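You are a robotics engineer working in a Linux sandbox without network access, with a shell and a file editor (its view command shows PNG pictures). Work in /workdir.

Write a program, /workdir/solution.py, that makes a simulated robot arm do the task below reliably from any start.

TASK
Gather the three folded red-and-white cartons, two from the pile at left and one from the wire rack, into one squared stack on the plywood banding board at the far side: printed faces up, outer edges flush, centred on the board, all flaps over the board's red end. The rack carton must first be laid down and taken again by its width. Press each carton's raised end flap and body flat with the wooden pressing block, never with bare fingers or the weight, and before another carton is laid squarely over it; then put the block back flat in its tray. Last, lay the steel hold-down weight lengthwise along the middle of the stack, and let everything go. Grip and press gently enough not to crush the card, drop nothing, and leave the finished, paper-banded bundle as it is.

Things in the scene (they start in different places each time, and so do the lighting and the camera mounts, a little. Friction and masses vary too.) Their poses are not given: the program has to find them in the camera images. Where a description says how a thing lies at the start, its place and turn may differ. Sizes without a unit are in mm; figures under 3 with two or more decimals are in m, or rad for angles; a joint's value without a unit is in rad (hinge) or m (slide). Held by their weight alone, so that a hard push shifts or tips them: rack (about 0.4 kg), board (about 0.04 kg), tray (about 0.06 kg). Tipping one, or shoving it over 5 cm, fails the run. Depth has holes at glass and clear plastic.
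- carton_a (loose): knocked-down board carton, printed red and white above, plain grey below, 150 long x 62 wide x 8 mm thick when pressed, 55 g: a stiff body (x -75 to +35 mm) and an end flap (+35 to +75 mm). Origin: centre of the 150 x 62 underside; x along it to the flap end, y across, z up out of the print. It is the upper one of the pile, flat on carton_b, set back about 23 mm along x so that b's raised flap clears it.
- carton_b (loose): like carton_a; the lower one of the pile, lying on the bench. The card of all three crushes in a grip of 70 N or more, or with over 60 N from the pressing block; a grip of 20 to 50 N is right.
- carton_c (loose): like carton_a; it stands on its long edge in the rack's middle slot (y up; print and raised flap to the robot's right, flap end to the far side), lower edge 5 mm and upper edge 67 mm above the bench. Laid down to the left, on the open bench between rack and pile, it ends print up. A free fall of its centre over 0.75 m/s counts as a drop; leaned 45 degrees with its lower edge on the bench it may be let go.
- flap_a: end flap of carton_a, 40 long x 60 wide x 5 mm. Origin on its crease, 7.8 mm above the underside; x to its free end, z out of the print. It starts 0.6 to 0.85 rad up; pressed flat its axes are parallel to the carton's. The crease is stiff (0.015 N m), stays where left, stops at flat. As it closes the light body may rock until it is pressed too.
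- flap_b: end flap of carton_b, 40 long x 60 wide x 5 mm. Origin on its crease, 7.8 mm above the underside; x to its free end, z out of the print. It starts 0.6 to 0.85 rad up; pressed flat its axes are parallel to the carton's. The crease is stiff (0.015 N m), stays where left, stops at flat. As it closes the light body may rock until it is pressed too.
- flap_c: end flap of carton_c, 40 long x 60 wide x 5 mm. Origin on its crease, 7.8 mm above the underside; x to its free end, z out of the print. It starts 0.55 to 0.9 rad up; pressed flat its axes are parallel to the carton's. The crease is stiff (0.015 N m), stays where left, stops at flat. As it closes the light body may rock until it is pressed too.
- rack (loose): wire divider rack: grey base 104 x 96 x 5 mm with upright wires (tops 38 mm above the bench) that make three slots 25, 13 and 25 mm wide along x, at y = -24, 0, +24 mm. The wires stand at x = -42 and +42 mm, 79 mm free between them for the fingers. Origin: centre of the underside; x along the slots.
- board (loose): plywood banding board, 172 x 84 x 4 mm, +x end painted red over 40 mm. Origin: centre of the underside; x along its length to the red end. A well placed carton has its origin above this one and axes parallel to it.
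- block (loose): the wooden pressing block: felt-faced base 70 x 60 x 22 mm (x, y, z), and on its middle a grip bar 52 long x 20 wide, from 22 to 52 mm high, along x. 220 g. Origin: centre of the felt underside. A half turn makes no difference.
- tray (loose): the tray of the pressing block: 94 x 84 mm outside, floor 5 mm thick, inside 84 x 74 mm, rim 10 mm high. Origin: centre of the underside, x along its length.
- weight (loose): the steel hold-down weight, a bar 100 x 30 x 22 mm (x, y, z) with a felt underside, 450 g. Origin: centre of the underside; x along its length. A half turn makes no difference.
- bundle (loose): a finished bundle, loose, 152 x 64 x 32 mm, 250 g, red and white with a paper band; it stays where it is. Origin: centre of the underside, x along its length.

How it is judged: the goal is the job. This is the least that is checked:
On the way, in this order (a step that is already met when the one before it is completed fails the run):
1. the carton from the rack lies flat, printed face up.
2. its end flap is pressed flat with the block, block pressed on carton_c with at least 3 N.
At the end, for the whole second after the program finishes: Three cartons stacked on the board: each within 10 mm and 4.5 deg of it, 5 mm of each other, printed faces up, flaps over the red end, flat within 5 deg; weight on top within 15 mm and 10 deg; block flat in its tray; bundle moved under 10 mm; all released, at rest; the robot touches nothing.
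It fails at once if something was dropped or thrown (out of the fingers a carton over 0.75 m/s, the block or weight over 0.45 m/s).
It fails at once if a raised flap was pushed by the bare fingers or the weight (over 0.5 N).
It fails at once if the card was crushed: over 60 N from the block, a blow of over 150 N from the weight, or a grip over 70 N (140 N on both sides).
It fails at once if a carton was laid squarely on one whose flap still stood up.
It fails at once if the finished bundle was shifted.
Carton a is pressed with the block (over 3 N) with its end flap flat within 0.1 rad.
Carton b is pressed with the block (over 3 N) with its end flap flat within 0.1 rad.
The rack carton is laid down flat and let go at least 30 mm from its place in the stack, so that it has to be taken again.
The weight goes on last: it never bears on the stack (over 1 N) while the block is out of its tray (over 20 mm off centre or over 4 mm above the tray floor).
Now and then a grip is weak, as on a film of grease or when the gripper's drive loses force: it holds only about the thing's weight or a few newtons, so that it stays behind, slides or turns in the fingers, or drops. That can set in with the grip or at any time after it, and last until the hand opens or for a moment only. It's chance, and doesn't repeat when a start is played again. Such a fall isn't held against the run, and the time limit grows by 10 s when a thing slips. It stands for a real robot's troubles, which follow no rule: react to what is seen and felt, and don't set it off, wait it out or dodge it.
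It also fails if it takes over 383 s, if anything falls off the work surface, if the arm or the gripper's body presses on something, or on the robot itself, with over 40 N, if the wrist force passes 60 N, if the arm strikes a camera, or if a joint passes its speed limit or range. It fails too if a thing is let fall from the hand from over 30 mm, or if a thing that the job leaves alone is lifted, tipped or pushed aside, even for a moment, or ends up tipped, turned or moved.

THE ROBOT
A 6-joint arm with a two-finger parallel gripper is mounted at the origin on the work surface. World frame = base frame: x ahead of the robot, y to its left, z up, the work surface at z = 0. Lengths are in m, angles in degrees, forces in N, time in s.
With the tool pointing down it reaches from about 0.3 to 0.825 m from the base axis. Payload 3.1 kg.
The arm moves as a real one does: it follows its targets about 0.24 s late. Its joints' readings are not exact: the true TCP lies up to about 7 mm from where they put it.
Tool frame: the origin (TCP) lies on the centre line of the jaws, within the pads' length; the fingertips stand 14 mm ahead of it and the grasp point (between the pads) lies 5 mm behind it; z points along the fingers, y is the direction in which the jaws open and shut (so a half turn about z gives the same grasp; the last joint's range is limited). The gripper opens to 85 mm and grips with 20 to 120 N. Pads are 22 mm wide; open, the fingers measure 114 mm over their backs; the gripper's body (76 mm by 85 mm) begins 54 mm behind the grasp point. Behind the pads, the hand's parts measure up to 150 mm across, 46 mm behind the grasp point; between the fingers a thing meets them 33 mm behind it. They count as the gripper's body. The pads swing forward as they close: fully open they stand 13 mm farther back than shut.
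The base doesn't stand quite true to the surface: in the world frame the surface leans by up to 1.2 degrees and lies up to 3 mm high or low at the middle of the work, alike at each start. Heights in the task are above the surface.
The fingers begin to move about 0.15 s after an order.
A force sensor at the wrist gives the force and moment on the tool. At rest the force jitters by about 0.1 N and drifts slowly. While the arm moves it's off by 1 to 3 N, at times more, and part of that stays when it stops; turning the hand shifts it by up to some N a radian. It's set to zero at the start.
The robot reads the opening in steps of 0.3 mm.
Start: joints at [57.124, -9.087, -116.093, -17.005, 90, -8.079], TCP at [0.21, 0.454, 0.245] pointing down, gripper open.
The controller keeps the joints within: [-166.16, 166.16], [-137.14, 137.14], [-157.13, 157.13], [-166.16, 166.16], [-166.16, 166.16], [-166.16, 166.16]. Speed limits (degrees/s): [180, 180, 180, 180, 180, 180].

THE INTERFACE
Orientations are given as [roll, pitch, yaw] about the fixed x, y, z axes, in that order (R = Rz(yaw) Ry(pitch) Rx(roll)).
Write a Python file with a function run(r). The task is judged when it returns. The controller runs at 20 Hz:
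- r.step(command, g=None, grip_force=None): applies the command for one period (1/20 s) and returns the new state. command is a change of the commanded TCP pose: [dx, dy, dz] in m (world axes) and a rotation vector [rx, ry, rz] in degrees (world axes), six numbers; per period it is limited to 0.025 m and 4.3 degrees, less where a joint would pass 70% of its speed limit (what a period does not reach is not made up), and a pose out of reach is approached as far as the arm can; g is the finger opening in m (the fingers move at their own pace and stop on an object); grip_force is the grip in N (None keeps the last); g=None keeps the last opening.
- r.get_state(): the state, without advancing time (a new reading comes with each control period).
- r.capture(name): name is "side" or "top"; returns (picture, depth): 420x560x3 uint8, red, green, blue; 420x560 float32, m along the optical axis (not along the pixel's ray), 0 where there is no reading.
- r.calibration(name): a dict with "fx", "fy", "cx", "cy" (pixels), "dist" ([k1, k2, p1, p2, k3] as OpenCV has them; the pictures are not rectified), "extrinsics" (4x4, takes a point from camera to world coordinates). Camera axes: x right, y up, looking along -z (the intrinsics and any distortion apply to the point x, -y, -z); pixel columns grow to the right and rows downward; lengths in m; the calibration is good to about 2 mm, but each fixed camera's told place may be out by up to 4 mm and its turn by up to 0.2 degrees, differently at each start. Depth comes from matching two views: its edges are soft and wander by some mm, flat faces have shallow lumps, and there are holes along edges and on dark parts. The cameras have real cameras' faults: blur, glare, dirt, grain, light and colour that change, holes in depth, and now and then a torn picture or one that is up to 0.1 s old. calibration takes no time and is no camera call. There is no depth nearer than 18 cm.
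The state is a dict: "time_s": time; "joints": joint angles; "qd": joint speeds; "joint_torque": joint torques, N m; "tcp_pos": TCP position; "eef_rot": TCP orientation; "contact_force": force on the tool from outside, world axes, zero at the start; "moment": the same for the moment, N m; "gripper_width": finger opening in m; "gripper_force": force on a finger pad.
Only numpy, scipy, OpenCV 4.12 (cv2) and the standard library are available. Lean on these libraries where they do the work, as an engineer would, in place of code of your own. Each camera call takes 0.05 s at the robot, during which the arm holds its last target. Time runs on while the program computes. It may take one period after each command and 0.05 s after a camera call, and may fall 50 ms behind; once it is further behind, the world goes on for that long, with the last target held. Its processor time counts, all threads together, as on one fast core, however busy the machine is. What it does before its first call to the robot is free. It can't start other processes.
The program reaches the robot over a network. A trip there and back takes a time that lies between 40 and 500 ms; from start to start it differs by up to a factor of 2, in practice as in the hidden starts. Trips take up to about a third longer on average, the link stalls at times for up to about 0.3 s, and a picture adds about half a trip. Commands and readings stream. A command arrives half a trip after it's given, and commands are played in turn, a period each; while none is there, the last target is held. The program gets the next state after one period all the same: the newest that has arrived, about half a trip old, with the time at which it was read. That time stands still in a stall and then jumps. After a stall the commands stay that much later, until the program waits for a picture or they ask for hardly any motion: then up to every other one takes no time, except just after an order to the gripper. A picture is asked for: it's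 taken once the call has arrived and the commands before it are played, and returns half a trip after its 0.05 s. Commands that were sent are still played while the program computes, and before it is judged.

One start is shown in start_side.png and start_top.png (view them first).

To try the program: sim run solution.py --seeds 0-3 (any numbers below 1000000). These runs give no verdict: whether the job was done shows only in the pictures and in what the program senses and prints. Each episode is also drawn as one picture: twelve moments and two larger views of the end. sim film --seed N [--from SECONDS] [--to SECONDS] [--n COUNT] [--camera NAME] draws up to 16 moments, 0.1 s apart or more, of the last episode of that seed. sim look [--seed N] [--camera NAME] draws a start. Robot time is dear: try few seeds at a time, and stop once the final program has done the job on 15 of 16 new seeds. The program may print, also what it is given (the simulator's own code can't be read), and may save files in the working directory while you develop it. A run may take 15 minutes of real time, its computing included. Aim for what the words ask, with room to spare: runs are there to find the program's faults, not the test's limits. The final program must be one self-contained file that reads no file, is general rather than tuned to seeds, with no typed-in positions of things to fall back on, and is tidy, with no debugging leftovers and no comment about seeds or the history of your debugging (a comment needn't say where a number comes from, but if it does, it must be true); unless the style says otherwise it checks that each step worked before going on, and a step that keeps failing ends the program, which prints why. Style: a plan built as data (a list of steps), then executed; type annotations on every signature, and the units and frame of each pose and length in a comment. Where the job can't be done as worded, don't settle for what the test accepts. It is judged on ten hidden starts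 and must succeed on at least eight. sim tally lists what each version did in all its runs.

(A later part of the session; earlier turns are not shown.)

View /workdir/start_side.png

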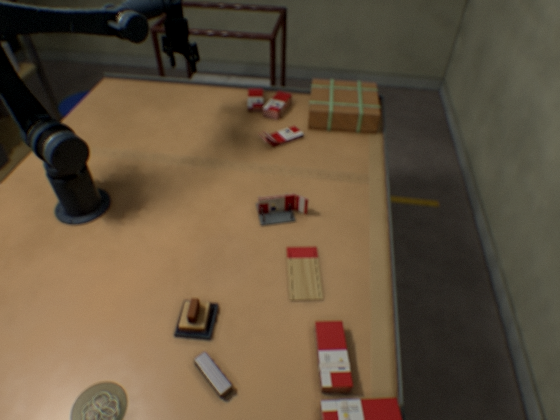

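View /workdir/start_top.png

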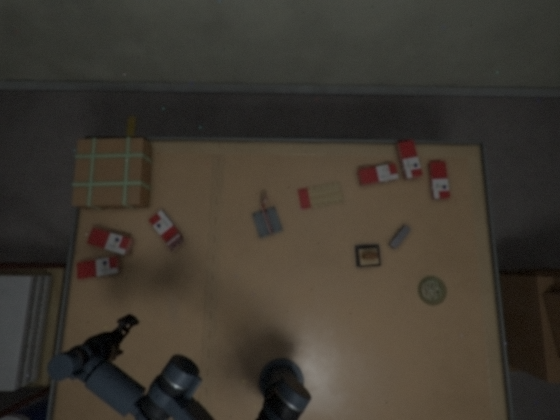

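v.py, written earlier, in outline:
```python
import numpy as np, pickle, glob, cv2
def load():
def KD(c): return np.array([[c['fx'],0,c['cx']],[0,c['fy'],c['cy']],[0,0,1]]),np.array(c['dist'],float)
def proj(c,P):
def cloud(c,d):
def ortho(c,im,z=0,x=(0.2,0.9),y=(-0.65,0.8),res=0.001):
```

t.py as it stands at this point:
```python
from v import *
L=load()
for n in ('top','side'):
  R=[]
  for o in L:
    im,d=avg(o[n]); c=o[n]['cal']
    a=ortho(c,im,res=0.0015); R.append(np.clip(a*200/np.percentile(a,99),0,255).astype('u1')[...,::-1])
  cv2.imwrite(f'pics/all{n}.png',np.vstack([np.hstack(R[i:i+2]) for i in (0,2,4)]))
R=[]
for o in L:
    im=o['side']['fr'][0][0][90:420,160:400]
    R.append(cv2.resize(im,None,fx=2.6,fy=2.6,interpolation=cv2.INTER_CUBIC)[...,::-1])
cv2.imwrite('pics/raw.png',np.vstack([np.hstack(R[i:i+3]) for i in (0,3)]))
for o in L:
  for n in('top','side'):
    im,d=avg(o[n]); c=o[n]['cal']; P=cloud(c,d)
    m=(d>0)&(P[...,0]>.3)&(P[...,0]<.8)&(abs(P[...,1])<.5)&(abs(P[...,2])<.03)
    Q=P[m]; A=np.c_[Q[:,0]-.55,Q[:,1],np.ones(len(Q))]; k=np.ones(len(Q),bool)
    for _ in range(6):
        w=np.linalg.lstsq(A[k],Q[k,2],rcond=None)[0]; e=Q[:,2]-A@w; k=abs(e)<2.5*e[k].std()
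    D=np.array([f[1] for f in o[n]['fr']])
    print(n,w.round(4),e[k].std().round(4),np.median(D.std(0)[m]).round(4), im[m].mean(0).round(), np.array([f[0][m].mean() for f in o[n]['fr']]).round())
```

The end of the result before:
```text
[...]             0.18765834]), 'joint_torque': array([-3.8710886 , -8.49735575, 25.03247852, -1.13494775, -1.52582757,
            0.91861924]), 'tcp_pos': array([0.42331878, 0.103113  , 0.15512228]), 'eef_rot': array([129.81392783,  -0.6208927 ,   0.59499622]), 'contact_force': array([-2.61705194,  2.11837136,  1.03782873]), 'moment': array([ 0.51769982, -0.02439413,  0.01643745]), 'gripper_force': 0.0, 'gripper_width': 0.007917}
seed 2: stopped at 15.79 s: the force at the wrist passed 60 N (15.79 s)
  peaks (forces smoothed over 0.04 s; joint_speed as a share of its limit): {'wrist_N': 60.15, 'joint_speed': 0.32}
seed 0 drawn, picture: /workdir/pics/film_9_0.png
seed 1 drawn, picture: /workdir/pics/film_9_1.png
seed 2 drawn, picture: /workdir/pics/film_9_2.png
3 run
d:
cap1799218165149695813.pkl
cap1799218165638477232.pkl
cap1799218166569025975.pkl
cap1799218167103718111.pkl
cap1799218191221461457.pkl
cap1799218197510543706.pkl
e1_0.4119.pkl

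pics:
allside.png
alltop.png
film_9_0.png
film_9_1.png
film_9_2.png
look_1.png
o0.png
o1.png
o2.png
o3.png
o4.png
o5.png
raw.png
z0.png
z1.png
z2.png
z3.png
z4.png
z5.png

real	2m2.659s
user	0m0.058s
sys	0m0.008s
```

```bash
cd /workdir; cat > t.py <<'E'
from v import *
np.set_printoptions(suppress=True,linewidth=200,precision=2)
o=pickle.load(open('d/e1_0.4119.pkl','rb')); L=o['log']
for tag in('t0','t4'):
  idx=[i for i,l in enumerate(L) if l[0]==tag]
  for i in range(idx[-1]-45,idx[-1]+30,2):
    t,p,q,s=L[i]; print(t,round(s['time_s'],2),p*1e3,s['tcp_pos']*1e3,s['contact_force'],s['moment'],s['eef_rot'])
print()
for i in range(0,130,3):
    t,p,q,s=L[i]; print(t,round(s['time_s'],2),p*1e3,s['tcp_pos']*1e3,s['contact_force'],s['eef_rot'],s['gripper_width'],s['gripper_force'])
R=[]
for tag,s,pc in o['pics']:
  for n in('side','top'):
    u,v=proj(o['cal'][n],s['tcp_pos']); im,d=pc[n][0]; P=cloud(o['cal'][n],d)
    z=cv2.applyColorMap(np.clip((P[...,2]-s['tcp_pos'][2]+.03)/.15*255,0,255).astype('u1'),cv2.COLORMAP_TURBO); z[d==0]=0
    M=np.array([[4,0,140-4*u],[0,4,190-4*v]]); a=[cv2.warpAffine(x,M,(280,280),flags=cv2.INTER_CUBIC) for x in(np.ascontiguousarray(im[...,::-1]),z)]
    for x in a: cv2.circle(x,(140,190),3,(0,255,0),-1)
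    R.append(np.hstack(a))
cv2.imwrite('pics/g.png',np.vstack([np.hstack(R[i:i+2]) for i in range(0,len(R),2)]))
E
python3 t.py
```

View /workdir/pics/g.png

View /workdir/pics/film_9_1.png

```text
t0 13.55 [360.   200.    11.15] [363.62 202.46  18.28] [-2.72 -0.07  0.31] [-0.    0.03 -0.03] [179.78  -0.8   -0.15]
t0 13.66 [360.   200.    10.85] [363.6  202.46  17.95] [-2.55 -0.15  0.17] [-0.01  0.03 -0.02] [179.78  -0.8   -0.15]
t0 13.76 [360.   200.    10.55] [363.61 202.46  17.65] [-2.65 -0.12  0.22] [-0.01  0.04 -0.01] [179.78  -0.8   -0.15]
t0 13.83 [360.   200.    10.25] [363.6  202.47  17.43] [-2.47 -0.2  -0.09] [-0.    0.02 -0.02] [179.78  -0.8   -0.15]
t0 13.93 [360.   200.     9.95] [363.61 202.47  17.16] [-2.74  0.02  0.  ] [-0.    0.03 -0.01] [179.78  -0.8   -0.15]
t0 14.04 [360.   200.     9.65] [363.61 202.46  16.81] [-2.67 -0.18  0.2 ] [ 0.    0.02 -0.  ] [179.78  -0.8   -0.15]
t0 14.14 [360.   200.     9.35] [363.6  202.46  16.5 ] [-2.77 -0.05  0.12] [ 0.    0.03 -0.01] [179.78  -0.8   -0.15]
t0 14.21 [360.   200.     9.05] [363.61 202.47  16.31] [-2.73 -0.12  0.28] [-0.01  0.03 -0.01] [179.78  -0.8   -0.15]
t0 14.34 [360.   200.     8.75] [363.6  202.46  15.9 ] [-2.86 -0.04  0.22] [-0.    0.03 -0.02] [179.78  -0.8   -0.15]
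t0 14.45 [360.   200.     8.45] [363.6  202.46  15.58] [-3.05  0.08 -0.  ] [-0.01  0.03 -0.02] [179.78  -0.8   -0.15]
t0 14.53 [360.   200.     8.15] [363.64 202.48  15.39] [-4.04 -0.5   1.84] [-0.1   0.26 -0.02] [179.79  -0.81  -0.15]
t0 14.66 [360. 200.   8.] [363.7  202.52  15.28] [-9.78 -2.82  9.97] [-0.55  1.44 -0.01] [179.77  -0.86  -0.12]
t0 14.75 [360. 200.   8.] [363.7  202.59  15.22] [-13.29  -5.94  15.18] [-1.18  2.15 -0.02] [179.72  -0.91  -0.08]
t0 14.82 [360. 200.   8.] [363.71 202.59  15.19] [-15.4   -6.89  19.2 ] [-1.34  2.55 -0.03] [179.73  -0.95  -0.08]
t0 14.94 [360. 200.   8.] [363.75 202.62  15.15] [-20.29  -9.03  26.19] [-1.78  3.47 -0.03] [179.74  -1.    -0.08]
t0 15.03 [360. 200.   8.] [363.74 202.63  15.1 ] [-23.65 -11.11  31.43] [-2.16  4.16 -0.04] [179.74  -1.04  -0.07]
t0 15.14 [360. 200.   8.] [363.78 202.68  15.08] [-27.8  -13.26  37.59] [-2.62  4.94 -0.06] [179.75  -1.09  -0.06]
t0 15.26 [360. 200.   8.] [363.78 202.68  15.05] [-29.66 -14.19  40.19] [-2.8   5.31 -0.05] [179.75  -1.11  -0.05]
t0 15.34 [360. 200.   8.] [363.78 202.69  15.05] [-30.22 -14.56  40.98] [-2.86  5.42 -0.06] [179.75  -1.12  -0.05]
t0 15.46 [360. 200.   8.] [363.78 202.69  15.05] [-30.62 -14.79  41.62] [-2.92  5.49 -0.06] [179.75  -1.12  -0.05]
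t0 15.53 [360. 200.   8.] [363.79 202.69  15.05] [-30.73 -14.8   41.69] [-2.92  5.52 -0.06] [179.75  -1.13  -0.05]
t0 15.59 [360. 200.   8.] [363.78 202.69  15.04] [-30.76 -14.86  41.77] [-2.93  5.53 -0.06] [179.75  -1.13  -0.05]
t0 15.74 [360. 200.   8.] [363.77 202.68  15.04] [-30.83 -14.83  41.86] [-2.94  5.54 -0.06] [179.75  -1.13  -0.05]
 15.86 [360.   200.     8.34] [363.78 202.7   15.04] [-30.89 -14.84  41.87] [-2.93  5.54 -0.06] [179.75  -1.13  -0.05]
 15.93 [360.   200.    10.59] [363.78 202.69  15.04] [-30.88 -14.84  41.8 ] [-2.94  5.54 -0.07] [179.75  -1.13  -0.05]
 16.04 [360.   200.    13.83] [363.77 202.7   15.04] [-30.89 -14.87  41.8 ] [-2.94  5.53 -0.06] [179.75  -1.13  -0.05]
 16.12 [360.   200.    16.74] [363.78 202.69  15.05] [-30.91 -14.86  41.88] [-2.93  5.54 -0.07] [179.75  -1.13  -0.05]
 16.25 [360. 200.  18.] [363.78 202.69  15.04] [-30.86 -14.92  41.86] [-2.93  5.53 -0.05] [179.75  -1.13  -0.05]
 16.36 [360. 200.  18.] [363.78 202.69  15.04] [-30.86 -14.9   41.84] [-2.95  5.53 -0.07] [179.75  -1.13  -0.05]
 16.42 [360. 200.  18.] [363.77 202.69  15.08] [-28.61 -13.88  37.06] [-2.74  5.09 -0.06] [179.75  -1.13  -0.05]
 16.55 [360. 200.  18.] [363.35 202.32  15.47] [-2.15  0.09  0.2 ] [ 0.04 -0.05 -0.01] [179.75  -0.86  -0.13]
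 16.66 [360. 200.  18.] [362.61 202.07  17.17] [-2.96 -0.27  0.08] [ 0.01  0.02 -0.01] [179.68  -0.68  -0.12]
 16.76 [360. 200.  18.] [362.56 202.16  19.52] [-3.03  0.19  0.29] [ 0.02  0.04 -0.02] [179.71  -0.67  -0.12]
 19.07 [360.   200.    21.41] [363.71 202.27  23.24] [-2.75 -0.25 -0.04] [-0.    0.03 -0.02] [179.78  -0.8   -0.18]
 19.16 [360.   200.    29.26] [363.7  202.26  23.24] [-2.8  -0.21 -0.07] [-0.02  0.03 -0.01] [179.78  -0.79  -0.18]
 19.29 [360. 200.  38.] [363.71 202.25  23.24] [-2.73 -0.16 -0.11] [-0.    0.03 -0.02] [179.78  -0.8   -0.18]
 19.38 [360.   200.    44.07] [363.71 202.26  23.25] [-2.78 -0.2  -0.02] [-0.01  0.02 -0.02] [179.78  -0.8   -0.18]
 19.48 [360. 200.  45.] [363.65 202.21  23.34] [-2.86 -0.49 -0.2 ] [-0.01  0.03 -0.02] [179.78  -0.78  -0.18]
t4 72.69 [730.   220.     4.55] [733.63 222.2   11.53] [-2.54 -0.32  0.17] [ 0.    0.03 -0.02] [179.78  -0.79  -0.17]
t4 72.78 [730.   220.     4.25] [733.6  222.21  11.25] [-2.68 -0.09  0.41] [-0.01  0.02 -0.02] [179.78  -0.79  -0.17]
t4 72.89 [730.   220.     3.95] [733.6  222.22  10.92] [-2.76 -0.32  0.45] [-0.01  0.02 -0.02] [179.78  -0.79  -0.17]
t4 72.99 [730.   220.     3.65] [733.6  222.21  10.62] [-2.72 -0.3   0.31] [-0.02  0.03 -0.02] [179.78  -0.79  -0.17]
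t4 73.08 [730.   220.     3.35] [733.58 222.22  10.32] [-2.76 -0.38  0.49] [ 0.    0.03 -0.01] [179.78  -0.79  -0.17]
t4 73.19 [730.   220.     3.05] [733.57 222.21   9.98] [-2.82 -0.19  0.29] [-0.01  0.02 -0.02] [179.78  -0.79  -0.17]
t4 73.29 [730.   220.     2.75] [733.57 222.21   9.68] [-2.53 -0.38  0.35] [-0.02  0.03 -0.02] [179.78  -0.79  -0.17]
t4 73.39 [730.   220.     2.45] [733.55 222.21   9.36] [-2.8  -0.2   0.31] [-0.01  0.03 -0.01] [179.78  -0.78  -0.17]
t4 73.47 [730.   220.     2.15] [733.56 222.22   9.12] [-2.74 -0.22  0.38] [-0.01  0.04 -0.02] [179.78  -0.79  -0.17]
t4 73.59 [730.   220.     1.85] [733.58 222.22   8.87] [-3.47 -0.26  0.98] [-0.03  0.16 -0.02] [179.78  -0.79  -0.17]
t4 73.67 [730.   220.     1.55] [733.63 222.23   8.82] [-4.67 -0.59  2.19] [-0.1   0.4  -0.02] [179.78  -0.8   -0.17]
t4 73.69 [730.  220.    1.4] [733.63 222.22   8.78] [-5.34 -0.84  3.14] [-0.14  0.54 -0.01] [179.78  -0.81  -0.17]
t4 73.87 [730.  220.    1.4] [733.7  222.25   8.73] [-10.04  -2.1    7.3 ] [-0.38  1.48 -0.02] [179.78  -0.83  -0.17]
t4 73.99 [730.  220.    1.4] [733.73 222.27   8.69] [-12.74  -2.6    9.69] [-0.48  2.03 -0.02] [179.75  -0.85  -0.16]
t4 74.08 [730.  220.    1.4] [733.92 222.31   8.69] [-10.33  -1.71   9.51] [-0.32  1.53 -0.03] [179.76  -0.89  -0.16]
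t4 74.18 [730.  220.    1.4] [734.01 222.34   8.67] [-11.93  -2.23  10.26] [-0.4   1.84 -0.02] [179.77  -0.92  -0.16]
t4 74.29 [730.  220.    1.4] [734.02 222.34   8.65] [-12.76  -2.75  11.94] [-0.52  2.01 -0.03] [179.76  -0.92  -0.16]
t4 74.36 [730.  220.    1.4] [734.02 222.34   8.65] [-12.94  -2.66  11.59] [-0.5   2.04 -0.03] [179.76  -0.92  -0.16]
t4 74.42 [730.  220.    1.4] [734.03 222.33   8.65] [-13.29  -2.72  12.53] [-0.5   2.12 -0.03] [179.76  -0.92  -0.16]
t4 74.59 [730.  220.    1.4] [734.02 222.34   8.64] [-13.4   -2.74  12.43] [-0.5   2.14 -0.03] [179.76  -0.92  -0.16]
t4 74.69 [730.  220.    1.4] [734.04 222.35   8.63] [-15.06  -3.24  13.15] [-0.62  2.48 -0.03] [179.76  -0.93  -0.16]
t4 74.75 [730.  220.    1.4] [734.05 222.35   8.65] [-14.93  -3.12  12.6 ] [-0.62  2.43 -0.04] [179.76  -0.93  -0.16]
t4 74.88 [730.  220.    1.4] [734.04 222.36   8.65] [-14.98  -3.18  12.99] [-0.6   2.45 -0.04] [179.76  -0.93  -0.16]
 74.99 [730.   220.     1.74] [734.05 222.36   8.65] [-14.98  -3.22  12.8 ] [-0.61  2.45 -0.03] [179.76  -0.93  -0.16]
 75.06 [730.   220.     3.99] [734.05 222.35   8.65] [-14.95  -3.26  13.02] [-0.62  2.45 -0.04] [179.76  -0.93  -0.16]
 75.17 [730.   220.     7.23] [734.05 222.36   8.66] [-15.02  -3.16  12.98] [-0.62  2.46 -0.04] [179.76  -0.93  -0.16]
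 75.29 [730.   220.    10.14] [734.04 222.36   8.64] [-15.12  -3.21  12.9 ] [-0.61  2.46 -0.04] [179.76  -0.93  -0.15]
 75.38 [730.  220.   11.4] [734.05 222.36   8.66] [-14.98  -3.22  12.89] [-0.62  2.46 -0.03] [179.76  -0.93  -0.16]
 75.48 [730.  220.   11.4] [734.05 222.35   8.64] [-14.97  -3.27  12.95] [-0.62  2.46 -0.04] [179.76  -0.93  -0.16]
 75.58 [730.  220.   11.4] [734.06 222.34   8.65] [-15.05  -3.28  13.03] [-0.61  2.46 -0.03] [179.76  -0.93  -0.16]
 75.68 [730.  220.   11.4] [734.05 222.34   8.64] [-15.    -3.26  12.95] [-0.61  2.46 -0.03] [179.76  -0.93  -0.16]
 75.78 [730.  220.   11.4] [733.87 222.28   8.77] [-2.38  0.3   3.99] [ 0.04 -0.01 -0.02] [179.76  -0.86  -0.16]
 75.88 [730.  220.   11.4] [732.95 222.02   8.88] [-2.42  0.41  0.15] [ 0.01  0.   -0.02] [179.71  -0.63  -0.16]
 78.23 [726.97 219.53  14.63] [733.48 222.91  16.71] [-2.7  -0.4  -0.05] [-0.01  0.02 -0.01] [179.78  -0.8   -0.12]
 78.33 [718.67 218.26  23.48] [733.48 222.9   16.7 ] [-2.76 -0.29 -0.01] [-0.01  0.04 -0.01] [179.79  -0.8   -0.12]
 78.44 [706.27 216.35  36.7 ] [733.47 222.93  16.69] [-2.71 -0.35 -0.  ] [-0.    0.03 -0.03] [179.79  -0.8   -0.12]
 78.53 [690.93 213.99  53.05] [733.48 222.9   16.7 ] [-2.67 -0.36  0.11] [-0.    0.04 -0.02] [179.78  -0.8   -0.12]
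 78.64 [673.84 211.36  71.28] [732.57 222.71  16.65] [-2.19 -0.37 -0.09] [-0.01  0.01 -0.02] [179.77  -0.73  -0.12]

 2.16 [206.41 450.89 239.84] [206.06 451.46 240.09] [-0.   -0.03 -0.02] [-179.78    0.79   65.36] 0.08544900000000001 0.0
 2.29 [211.34 442.84 236.96] [206.05 451.46 240.11] [0.09 0.05 0.07] [-179.78    0.79   65.36] 0.08544900000000001 0.0
 2.43 [221.25 426.64 231.16] [206.06 451.45 240.08] [-0.07  0.02 -0.01] [-179.78    0.79   65.36] 0.08544900000000001 0.0
 2.61 [235.09 404.03 223.06] [206.06 451.42 240.26] [-0.    0.2  -0.05] [-179.79    0.77   65.35] 0.08299200000000001 0.0
 2.72 [251.78 376.77 213.3 ] [206.84 451.79 242.61] [-0.15 -0.07  0.71] [-179.75    0.38   65.23] 0.068523 0.0
 2.84 [270.25 346.6  202.5 ] [211.65 447.12 242.21] [0.14 0.13 0.1 ] [-179.83    0.13   64.14] 0.050232000000000006 0.0
 3.06 [289.44 315.26 191.28] [226.36 426.16 235.25] [-0.94 -0.75 -0.98] [-179.98   -0.02   60.24] 0.016107 0.0
 3.19 [308.26 284.51 180.26] [238.75 406.83 228.51] [ 0.49 -0.11 -1.39] [179.97  -0.1   56.73] 0.0 0.0
 3.36 [325.66 256.09 170.08] [257.07 377.67 218.2 ] [-2.72 -0.44 -0.41] [179.92  -0.2   51.45] 0.0 0.0
 3.51 [340.57 231.73 161.36] [275.35 348.35 207.74] [-2.66 -0.43  0.73] [179.89  -0.31  46.15] 0.0 0.0
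 3.66 [351.92 213.2  154.73] [294.19 317.87 196.8 ] [-1.23 -0.36 -1.45] [179.85  -0.41  40.63] 0.0 0.0
 3.78 [358.63 202.24 150.8 ] [309.58 292.81 187.79] [-0.03  0.85  0.38] [179.84  -0.5   36.09] 0.0 0.0
 3.95 [360.   200.   147.93] [328.42 261.68 176.59] [-3.55 -1.09 -3.65] [179.82  -0.6   30.48] 0.0 0.0
 4.11 [360.   200.   122.78] [343.81 236.81 170.05] [-1.22 -0.38  0.12] [179.81  -0.97  25.98] 0.0 0.0
 4.26 [360.  200.   84.5] [354.84 218.11 164.04] [-1.55 -1.84  0.06] [179.82  -1.07  22.65] 0.0 0.0
 4.39 [360.   200.    52.78] [361.56 206.02 159.55] [-2.23 -0.25  1.11] [179.46  -1.    20.73] 0.0 0.0
 4.54 [360. 200.  45.] [364.18 202.56 151.63] [-1.05 -0.44  1.62] [179.45  -1.02  20.06] 0.0 0.0
 4.71 [360. 200.  45.] [365.78 201.67 126.16] [-0.78 -2.46  0.22] [179.45  -1.    19.84] 0.0 0.0
 4.85 [360. 200.  45.] [366.36 201.41  95.02] [-1.12 -0.02  0.26] [179.46  -0.87  19.77] 0.0 0.0
 5.01 [360. 200.  45.] [365.32 200.81  66.47] [-2.56 -0.73 -0.12] [179.46  -0.69  19.69] 0.0 0.0
 5.14 [360. 200.  45.] [364.77 200.61  56.09] [-1.71 -0.81  0.11] [179.47  -0.74  18.71] 0.0 0.0
 5.29 [360.   200.    41.63] [364.69 200.72  52.27] [-2.59 -0.91 -0.24] [179.55  -0.83  15.13] 0.0 0.0
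 5.45 [360.   200.    35.37] [364.73 200.73  51.12] [-2.02 -0.28 -0.24] [179.64  -0.87   9.26] 0.0 0.0
 5.6 [360. 200.  32.] [364.63 200.69  50.7 ] [-2.6   0.32 -0.32] [179.71  -0.86   3.98] 0.0 0.0
 5.74 [360. 200.  32.] [364.73 200.73  50.18] [-2.86  0.29  0.21] [179.75  -0.87   1.19] 0.0 0.0
 5.88 [360. 200.  32.] [365.1  200.85  47.73] [-2.69 -0.26  0.45] [179.77  -0.9    0.15] 0.0 0.0
 6.04 [360. 200.  32.] [364.19 201.37  41.89] [-2.73 -0.54  0.34] [179.74  -0.8   -0.16] 0.0 0.0
 6.19 [360. 200.  32.] [363.8  201.9   38.72] [-2.82  0.26 -0.05] [179.74  -0.79  -0.17] 0.0 0.0
 6.36 [360. 200.  32.] [363.72 202.24  37.68] [-2.92  0.01 -0.09] [179.75  -0.81  -0.15] 0.0 0.0
 6.51 [360. 200.  32.] [363.71 202.33  37.43] [-2.78 -0.16  0.04] [179.75  -0.82  -0.15] 0.0 0.0
t0 6.65 [360.   200.    31.85] [363.69 202.33  37.33] [-2.86 -0.12  0.02] [179.75  -0.82  -0.15] 0.0 0.0
t0 6.79 [360.  200.   31.4] [363.68 202.33  37.3 ] [-2.76 -0.1   0.02] [179.75  -0.82  -0.15] 0.0 0.0
t0 6.93 [360.   200.    30.95] [363.67 202.34  37.28] [-2.9  -0.04 -0.  ] [179.75  -0.81  -0.15] 0.0 0.0
t0 7.11 [360.  200.   30.5] [363.67 202.33  37.22] [-2.84  0.1   0.16] [179.75  -0.81  -0.15] 0.0 0.0
t0 7.26 [360.   200.    30.05] [363.66 202.33  36.95] [-2.88 -0.22  0.02] [179.75  -0.81  -0.15] 0.0 0.0
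t0 7.34 [360.  200.   29.6] [363.66 202.33  36.74] [-3.   -0.11  0.09] [179.75  -0.81  -0.15] 0.0 0.0
t0 7.53 [360.   200.    29.15] [363.62 202.46  36.2 ] [-2.94 -0.21 -0.02] [179.78  -0.8   -0.15] 0.0 0.0
t0 7.69 [360.  200.   28.7] [363.6  202.47  35.72] [-2.87 -0.35  0.08] [179.78  -0.8   -0.15] 0.0 0.0
t0 7.86 [360.   200.    28.25] [363.6  202.46  35.27] [-2.82 -0.11  0.07] [179.78  -0.8   -0.15] 0.0 0.0
t0 7.97 [360.  200.   27.8] [363.62 202.47  34.98] [-2.65 -0.16  0.23] [179.78  -0.8   -0.15] 0.0 0.0
t0 8.14 [360.   200.    27.35] [363.61 202.47  34.5 ] [-2.69 -0.17  0.29] [179.78  -0.8   -0.15] 0.0 0.0
t0 8.29 [360.  200.   26.9] [363.62 202.46  34.05] [-2.95 -0.04  0.34] [179.78  -0.8   -0.15] 0.0 0.0
t0 8.46 [360.   200.    26.45] [363.61 202.47  33.56] [-2.75 -0.16  0.09] [179.78  -0.8   -0.15] 0.0 0.0
t0 8.6 [360. 200.  26.] [363.6  202.47  33.12] [-2.9   0.07  0.02] [179.78  -0.8   -0.15] 0.0 0.0
```

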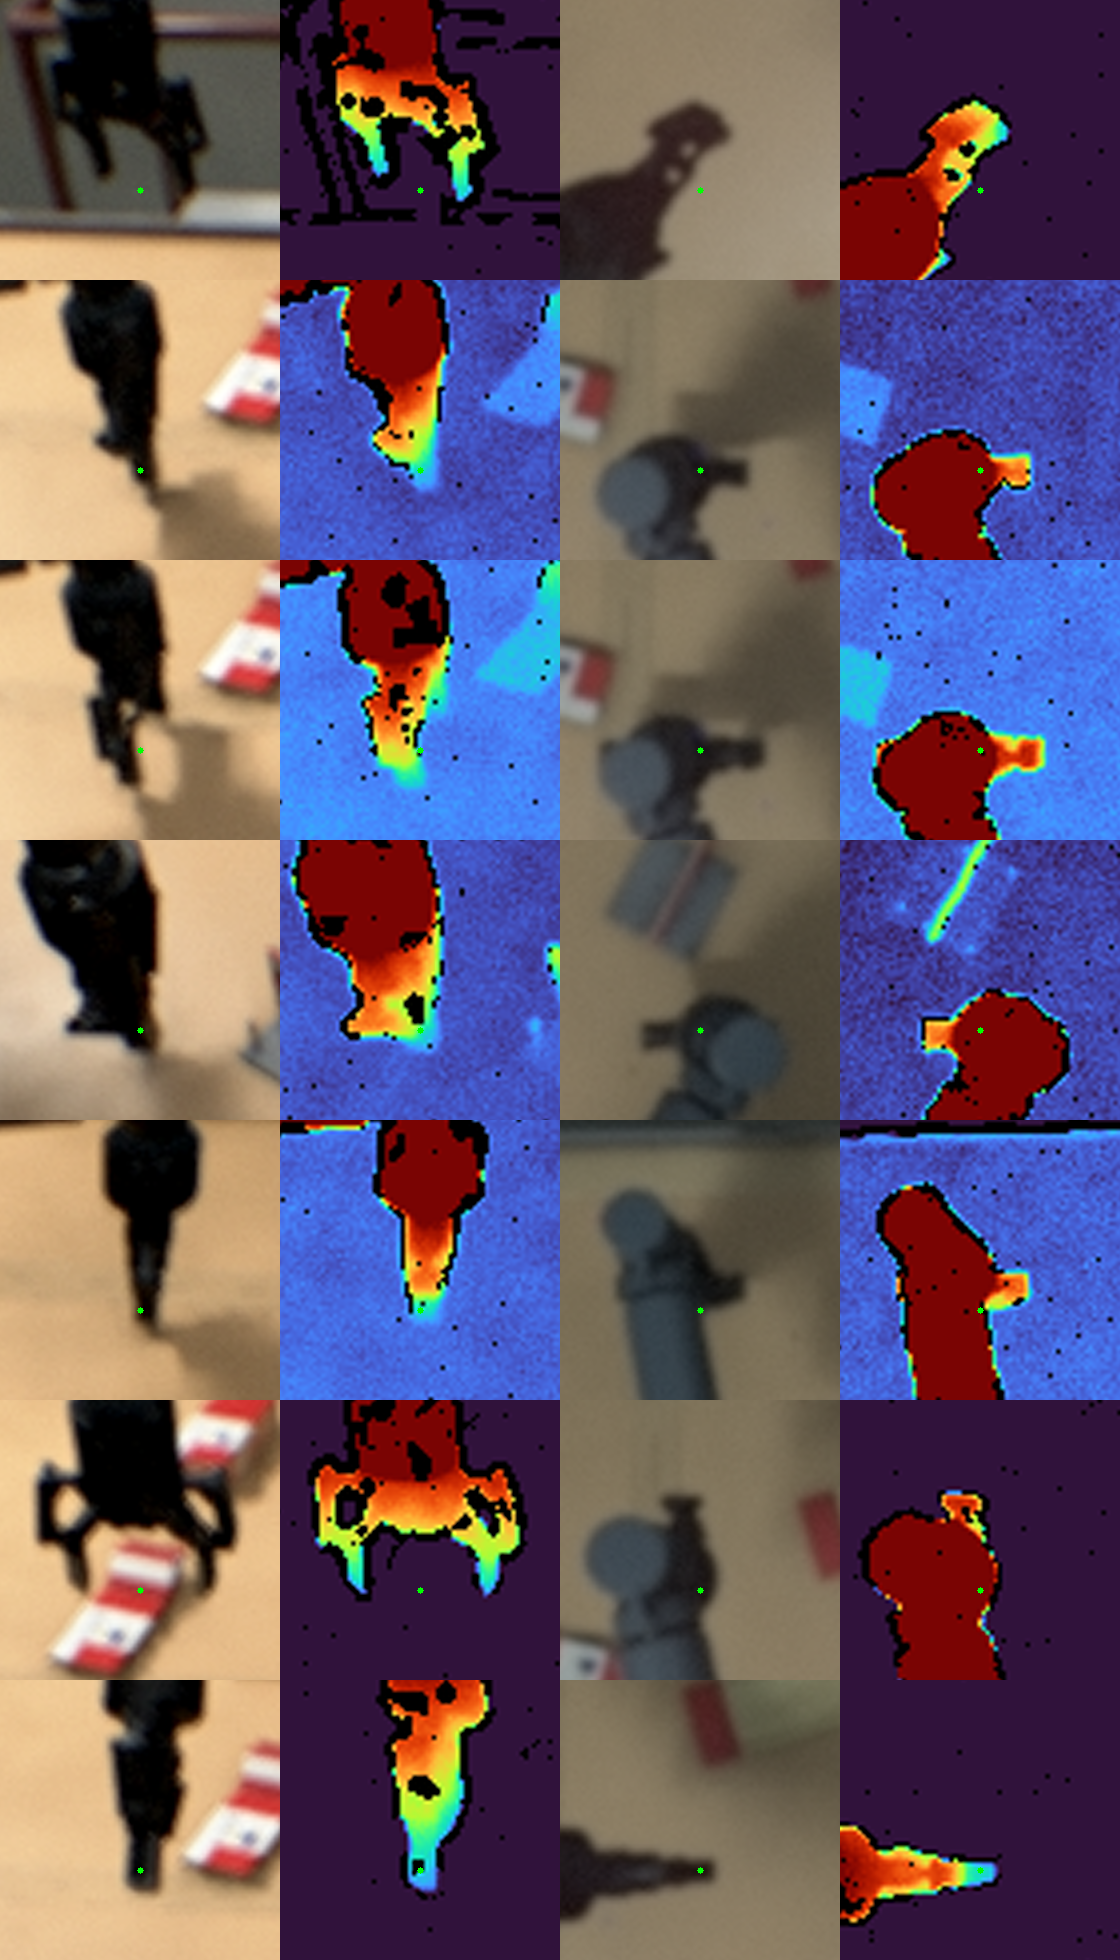

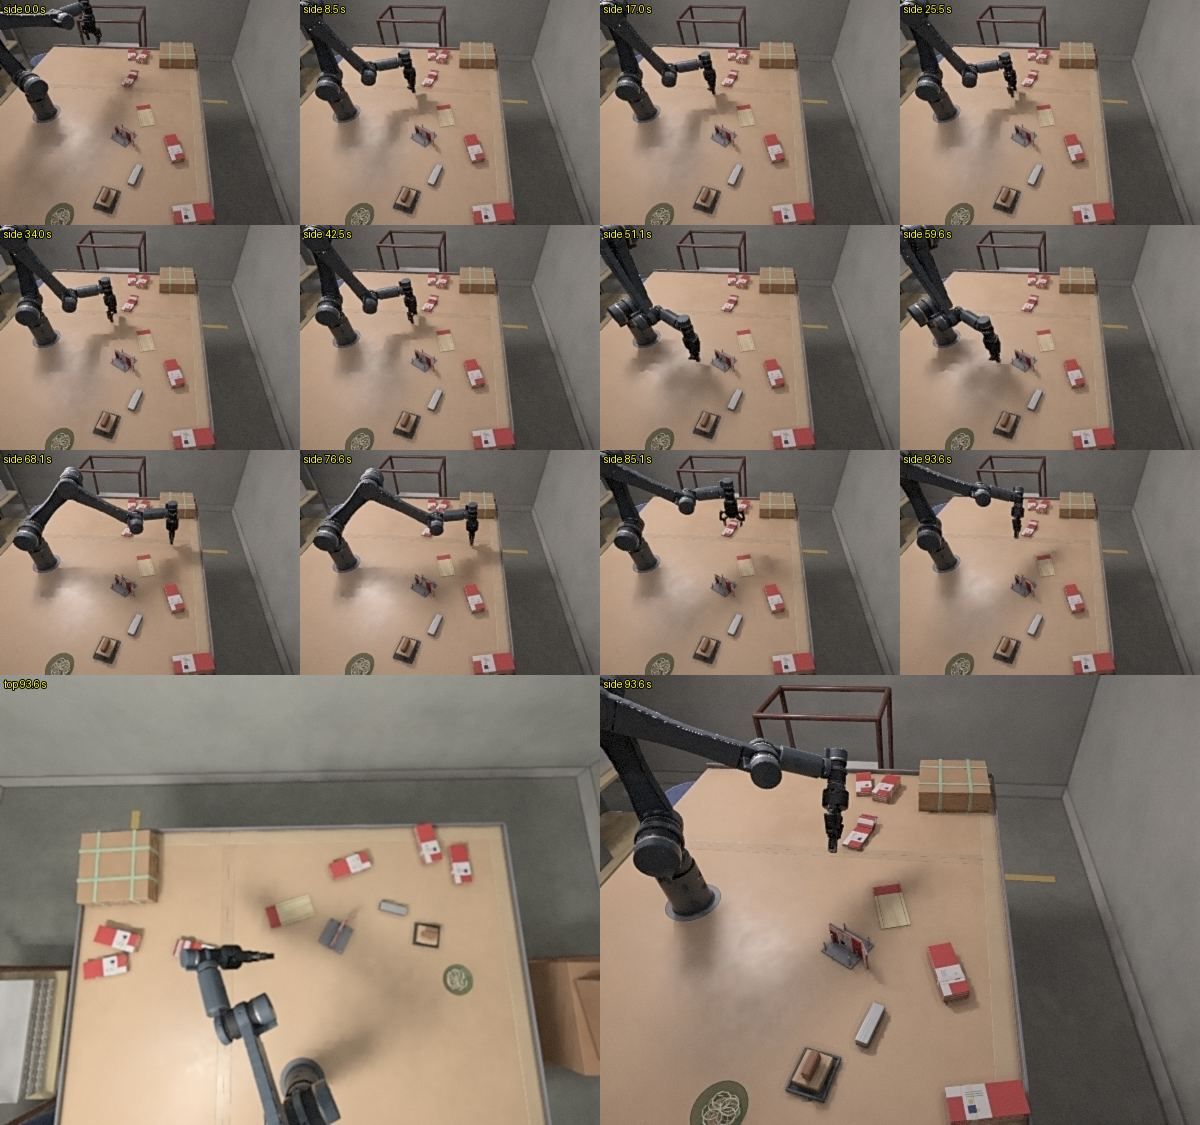

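```bash
cd /workdir; cat > t.py <<'E'
from v import *
from scipy.spatial.transform import Rotation as Ro
from scipy.optimize import least_squares
np.set_printoptions(suppress=True,linewidth=200,precision=4)
o=pickle.load(open('d/e1_0.4119.pkl','rb')); L=o['log'][::6]
Q=np.radians([l[3]['joints'] for l in L]); P=np.array([l[3]['tcp_pos'] for l in L]); R=Ro.from_euler('xyz',[l[3]['eef_rot'] for l in L],degrees=True)
import itertools
def rot(ax,a): return Ro.from_rotvec(np.outer(a,ax))
best=[]
for s2,s3,s4,s5,s6 in itertools.product([1,-1],repeat=5):
 for a5,a6 in [([0,0,1],[0,1,0]),([1,0,0],[0,1,0]),([0,0,1],[1,0,0]),([1,0,0],[0,0,1])]:
  Rs=[rot([0,0,1],Q[:,0])]
  for ax,i in zip([[0,s2,0],[0,s3,0],[0,s4,0],np.array(a5)*s5,np.array(a6)*s6],range(1,6)): Rs.append(Rs[-1]*rot(ax,Q[:,i]))
  D=Rs[-1].inv()*R; e=(D*D.mean().inv()).magnitude().mean(); best.append((e,(s2,s3,s4,s5,s6,a5,a6),Rs,D.mean().as_matrix()))
best.sort(key=lambda b:b[0])
for b in best[:4]: print(b[0],b[1],b[3])
for b in best[:2]:
  Rs=b[2]; M=[x.as_matrix() for x in Rs]
  A=np.concatenate(M,2).reshape(-1,18); w,*_=np.linalg.lstsq(A,P.ravel(),rcond=1e-6); print(w.reshape(6,3),abs(A@w-P.ravel()).max())
E
python3 t.py
```

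```text
5.81595679341695e-15 (1, -1, 1, 1, -1, [0, 0, 1], [0, 1, 0]) [[ 0. -1.  0.]
 [ 0.  0. -1.]
 [ 1.  0.  0.]]
0.0325375665877244 (-1, 1, -1, -1, -1, [0, 0, 1], [0, 1, 0]) [[-0.008   1.      0.0036]
 [ 0.0151  0.0037 -0.9999]
 [-0.9999 -0.008  -0.0151]]
0.06851234149154371 (1, -1, 1, -1, 1, [0, 0, 1], [0, 1, 0]) [[-0.0001  0.9993  0.037 ]
 [-0.0069 -0.037   0.9993]
 [ 1.     -0.0001  0.0069]]
0.07607724207746983 (-1, 1, -1, 1, 1, [0, 0, 1], [0, 1, 0]) [[ 0.0004 -0.9992 -0.0387]
 [-0.0209 -0.0387  0.999 ]
 [-0.9998  0.0004 -0.0209]]
[[-0.      0.0176  0.2342]
 [ 0.      0.0176  0.338 ]
 [ 0.      0.0176  0.3564]
 [ 0.      0.0176  0.1038]
 [ 0.     -0.1093  0.1038]
 [-0.     -0.1093 -0.    ]] 1.27675647831893e-15
[[ 0.8005  0.0212  0.008 ]
 [-0.2112  0.0212 -0.2533]
 [ 0.2357  0.0212 -0.1034]
 [ 0.3343  0.0212  0.0249]
 [ 0.0118 -0.1116  0.0249]
 [ 0.0032 -0.1116  0.0034]] 0.11308027897954018
```

```bash
cd /workdir; cat > t.py <<'E'
from v import *
from scipy.spatial.transform import Rotation as Ro
np.set_printoptions(suppress=True,linewidth=200,precision=4)
o=pickle.load(open('d/e1_0.4119.pkl','rb')); L=o['log']
AX=np.array([[0,0,1],[0,1,0],[0,-1,0],[0,1,0],[0,0,1],[0,-1,0.]]); LK=np.array([[0,.0704,.2342],[0,0,.338],[0,0,.3564],[0,0,.2076],[0,-.2186,0],[0,0,0]])
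def fk(q):
    R=np.eye(3);p=np.zeros(3)
    for a,l,x in zip(AX,LK,np.radians(q)): R=R@cv2.Rodrigues(a*x)[0]; p=p+R@l
    return p,R@np.array([[0,-1,0],[0,0,-1],[1,0,0]])
q0=np.array([57.124,-9.087,-116.093,-17.005,90,-8.079]); off=o['pics'][0][1]['joints']-q0; print(off,fk(q0)[0],fk(q0+off)[0],o['pics'][0][1]['tcp_pos'])
for tag in('t0','t1','t2','t3','t4'):
    s=[l for l in L if l[0]==tag][-25][3]; p,R=fk(s['joints']-off); print(tag,s['contact_force'],s['tcp_pos'],p,Ro.from_matrix(R).as_euler('xyz',degrees=True),'plane',-.0128*(p[0]-.55)-.0098*p[1]+.003+.014)
R=[]
for tag,s,pc in o['pics'][1:]:
  for n in('side','top'):
    u,v=proj(o['cal'][n],s['tcp_pos']); im=np.mean([f[0] for f in pc[n]],0); im=(255*(im/255)**.6).astype('u1')
    M=np.array([[10,0,200-10*u],[0,10,250-10*v]]); a=cv2.warpAffine(np.ascontiguousarray(im[...,::-1]),M,(400,400),flags=cv2.INTER_CUBIC)
    w=s['gripper_width']; zt=.014-(.013 if w>.05 else 0)
    for q,c in((s['joints'],(0,0,255)),(s['joints']-off,(0,255,0))):
      p,Rr=fk(q)
      for sg in(1,-1):
        C=np.array([[x,sg*(w/2+y),zt] for x,y in((-.011,0),(.011,0),(.011,.007),(-.011,.007))])@Rr.T+p
        cv2.polylines(a,[((proj(o['cal'][n],C)-[u,v])*10+[200,250]).round().astype('i4')],True,c,1)
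    R.append(a)
cv2.imwrite('pics/g.png',np.vstack([np.hstack(R[i:i+4]) for i in range(0,len(R),4)]))
E
python3 t.py
```

View /workdir/pics/g.png

```text
[ 0.1539  0.0065 -0.3831  0.4291  0.1047  0.0006] [0.2096 0.454  0.2451] [0.206  0.4515 0.2399] [0.2061 0.4515 0.24  ]
t0 [-6.3541 -1.357   5.0163] [0.3637 0.2025 0.0153] [0.3692 0.203  0.019 ] [179.9684  -1.6285  -0.3047] plane 0.017324452046854438
t1 [-4.504  -1.1521  3.9333] [0.3637 0.2022 0.0101] [0.3693 0.2027 0.0138] [179.9612  -1.6305  -0.5176] plane 0.01732630560284888
t2 [-8.3133 -1.8156  8.6072] [0.3638 0.2023 0.0028] [0.3694 0.2028 0.0063] [179.9549  -1.6645  -0.3572] plane 0.017323496220599973
t3 [-6.7749  2.2396  6.1671] [ 0.3637 -0.1476  0.0191] [ 0.3675 -0.1516  0.0227] [179.233   -1.4572  -0.2839] plane 0.02082159328478797
t4 [-5.3402 -0.8357  3.1442] [0.7336 0.2222 0.0088] [0.7386 0.2209 0.0136] [179.849   -1.6279  -0.329 ] plane 0.012421036448798169
```

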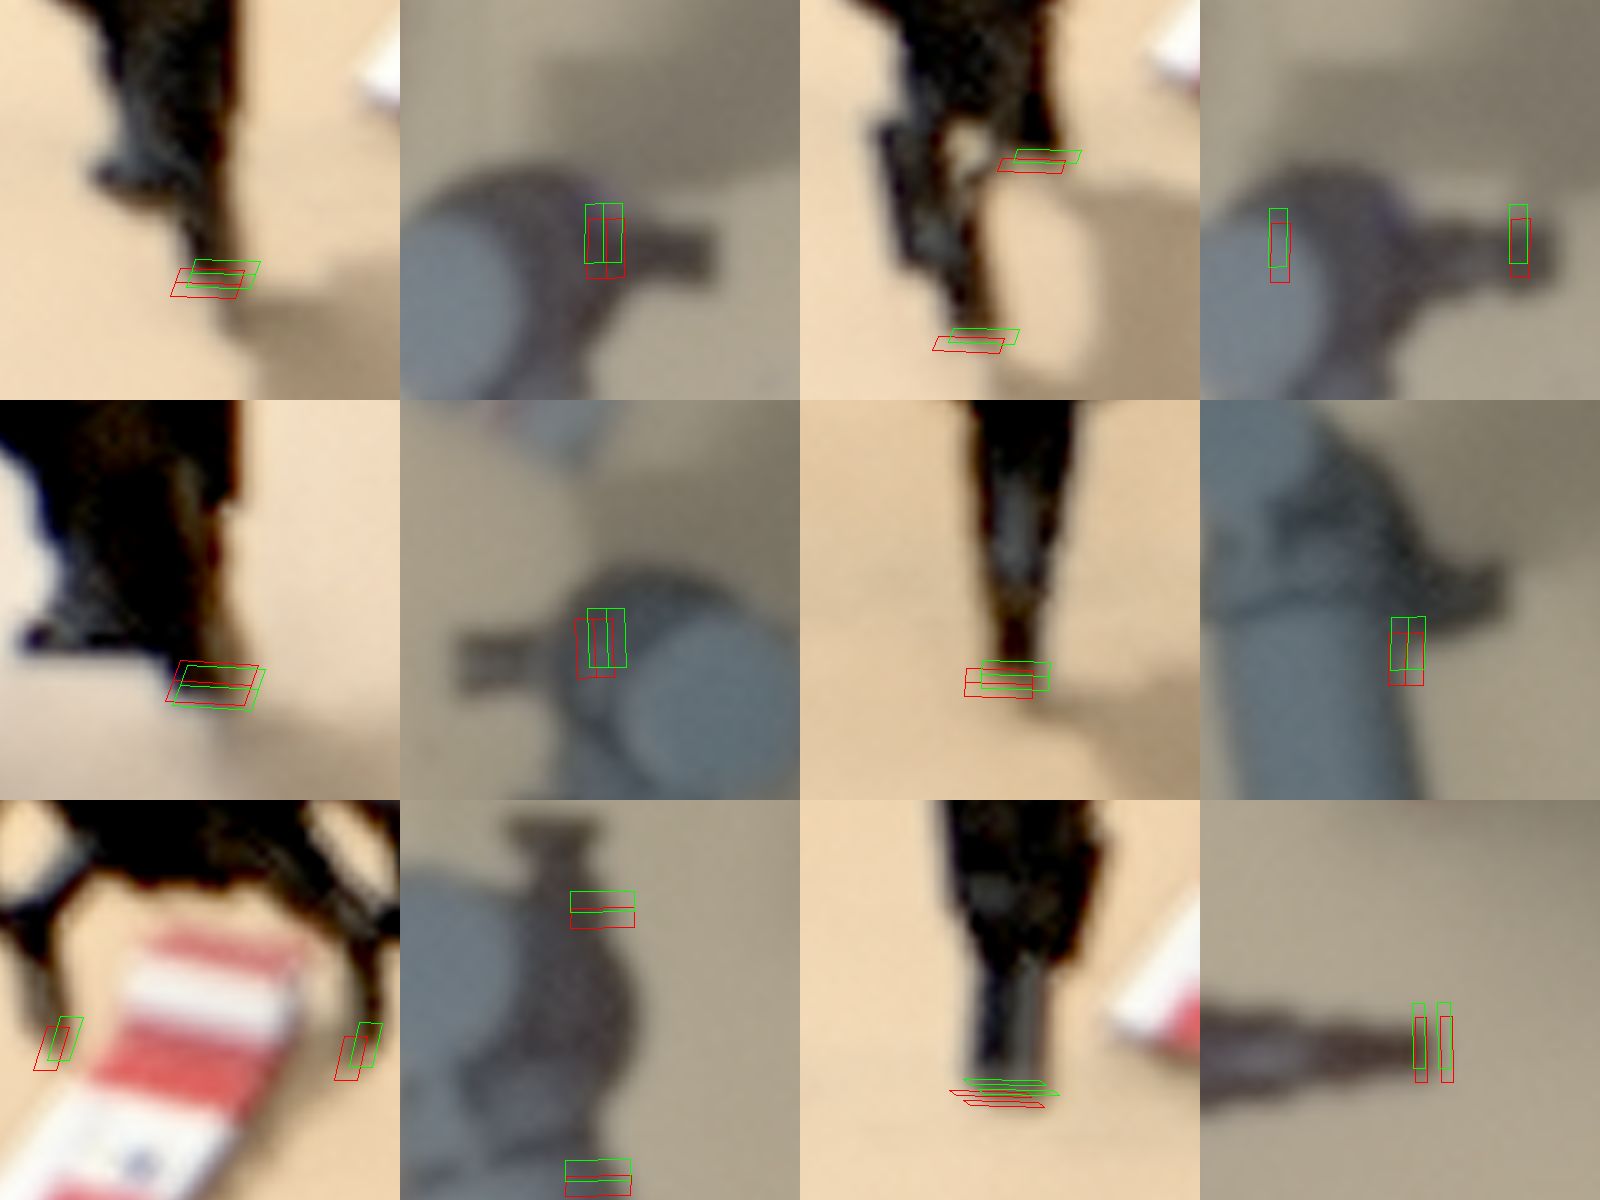

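```bash
cd /workdir; cat > t.py <<'E'
from v import *
L=load(); R=[]
# rough pile centres (from alltop)
for i,(u,v) in enumerate([(328,272),(280,303),(228,248),(352,290),(288,270),(240,283)]):
    x=.9-v*.0015;y=.8-u*.0015; o=L[i]
    for n in('side','top'):
        im,d=avg(o[n]); a=ortho(o[n]['cal'],im,z=.018,x=(x-.1,x+.1),y=(y-.1,y+.1),res=.0005)[:400,:400]
        R.append(np.clip(a*230/np.percentile(a,99.5),0,255).astype('u1')[...,::-1])
cv2.imwrite('pics/g.png',np.vstack([np.hstack(R[i:i+4]) for i in range(0,len(R),4)]))
im,_=avg(L[0]['side']); a=cv2.resize(im[180:230,235:305],None,fx=12,fy=12,interpolation=cv2.INTER_CUBIC)
im,_=avg(L[1]['side']); b=cv2.resize(im[235:285,200:270],None,fx=12,fy=12,interpolation=cv2.INTER_CUBIC)
cv2.imwrite('pics/h.png',np.clip(np.hstack([a*1.6,b*1.2]),0,255).astype('u1')[...,::-1])
E
python3 t.py
```

View /workdir/pics/g.png

View /workdir/pics/h.png

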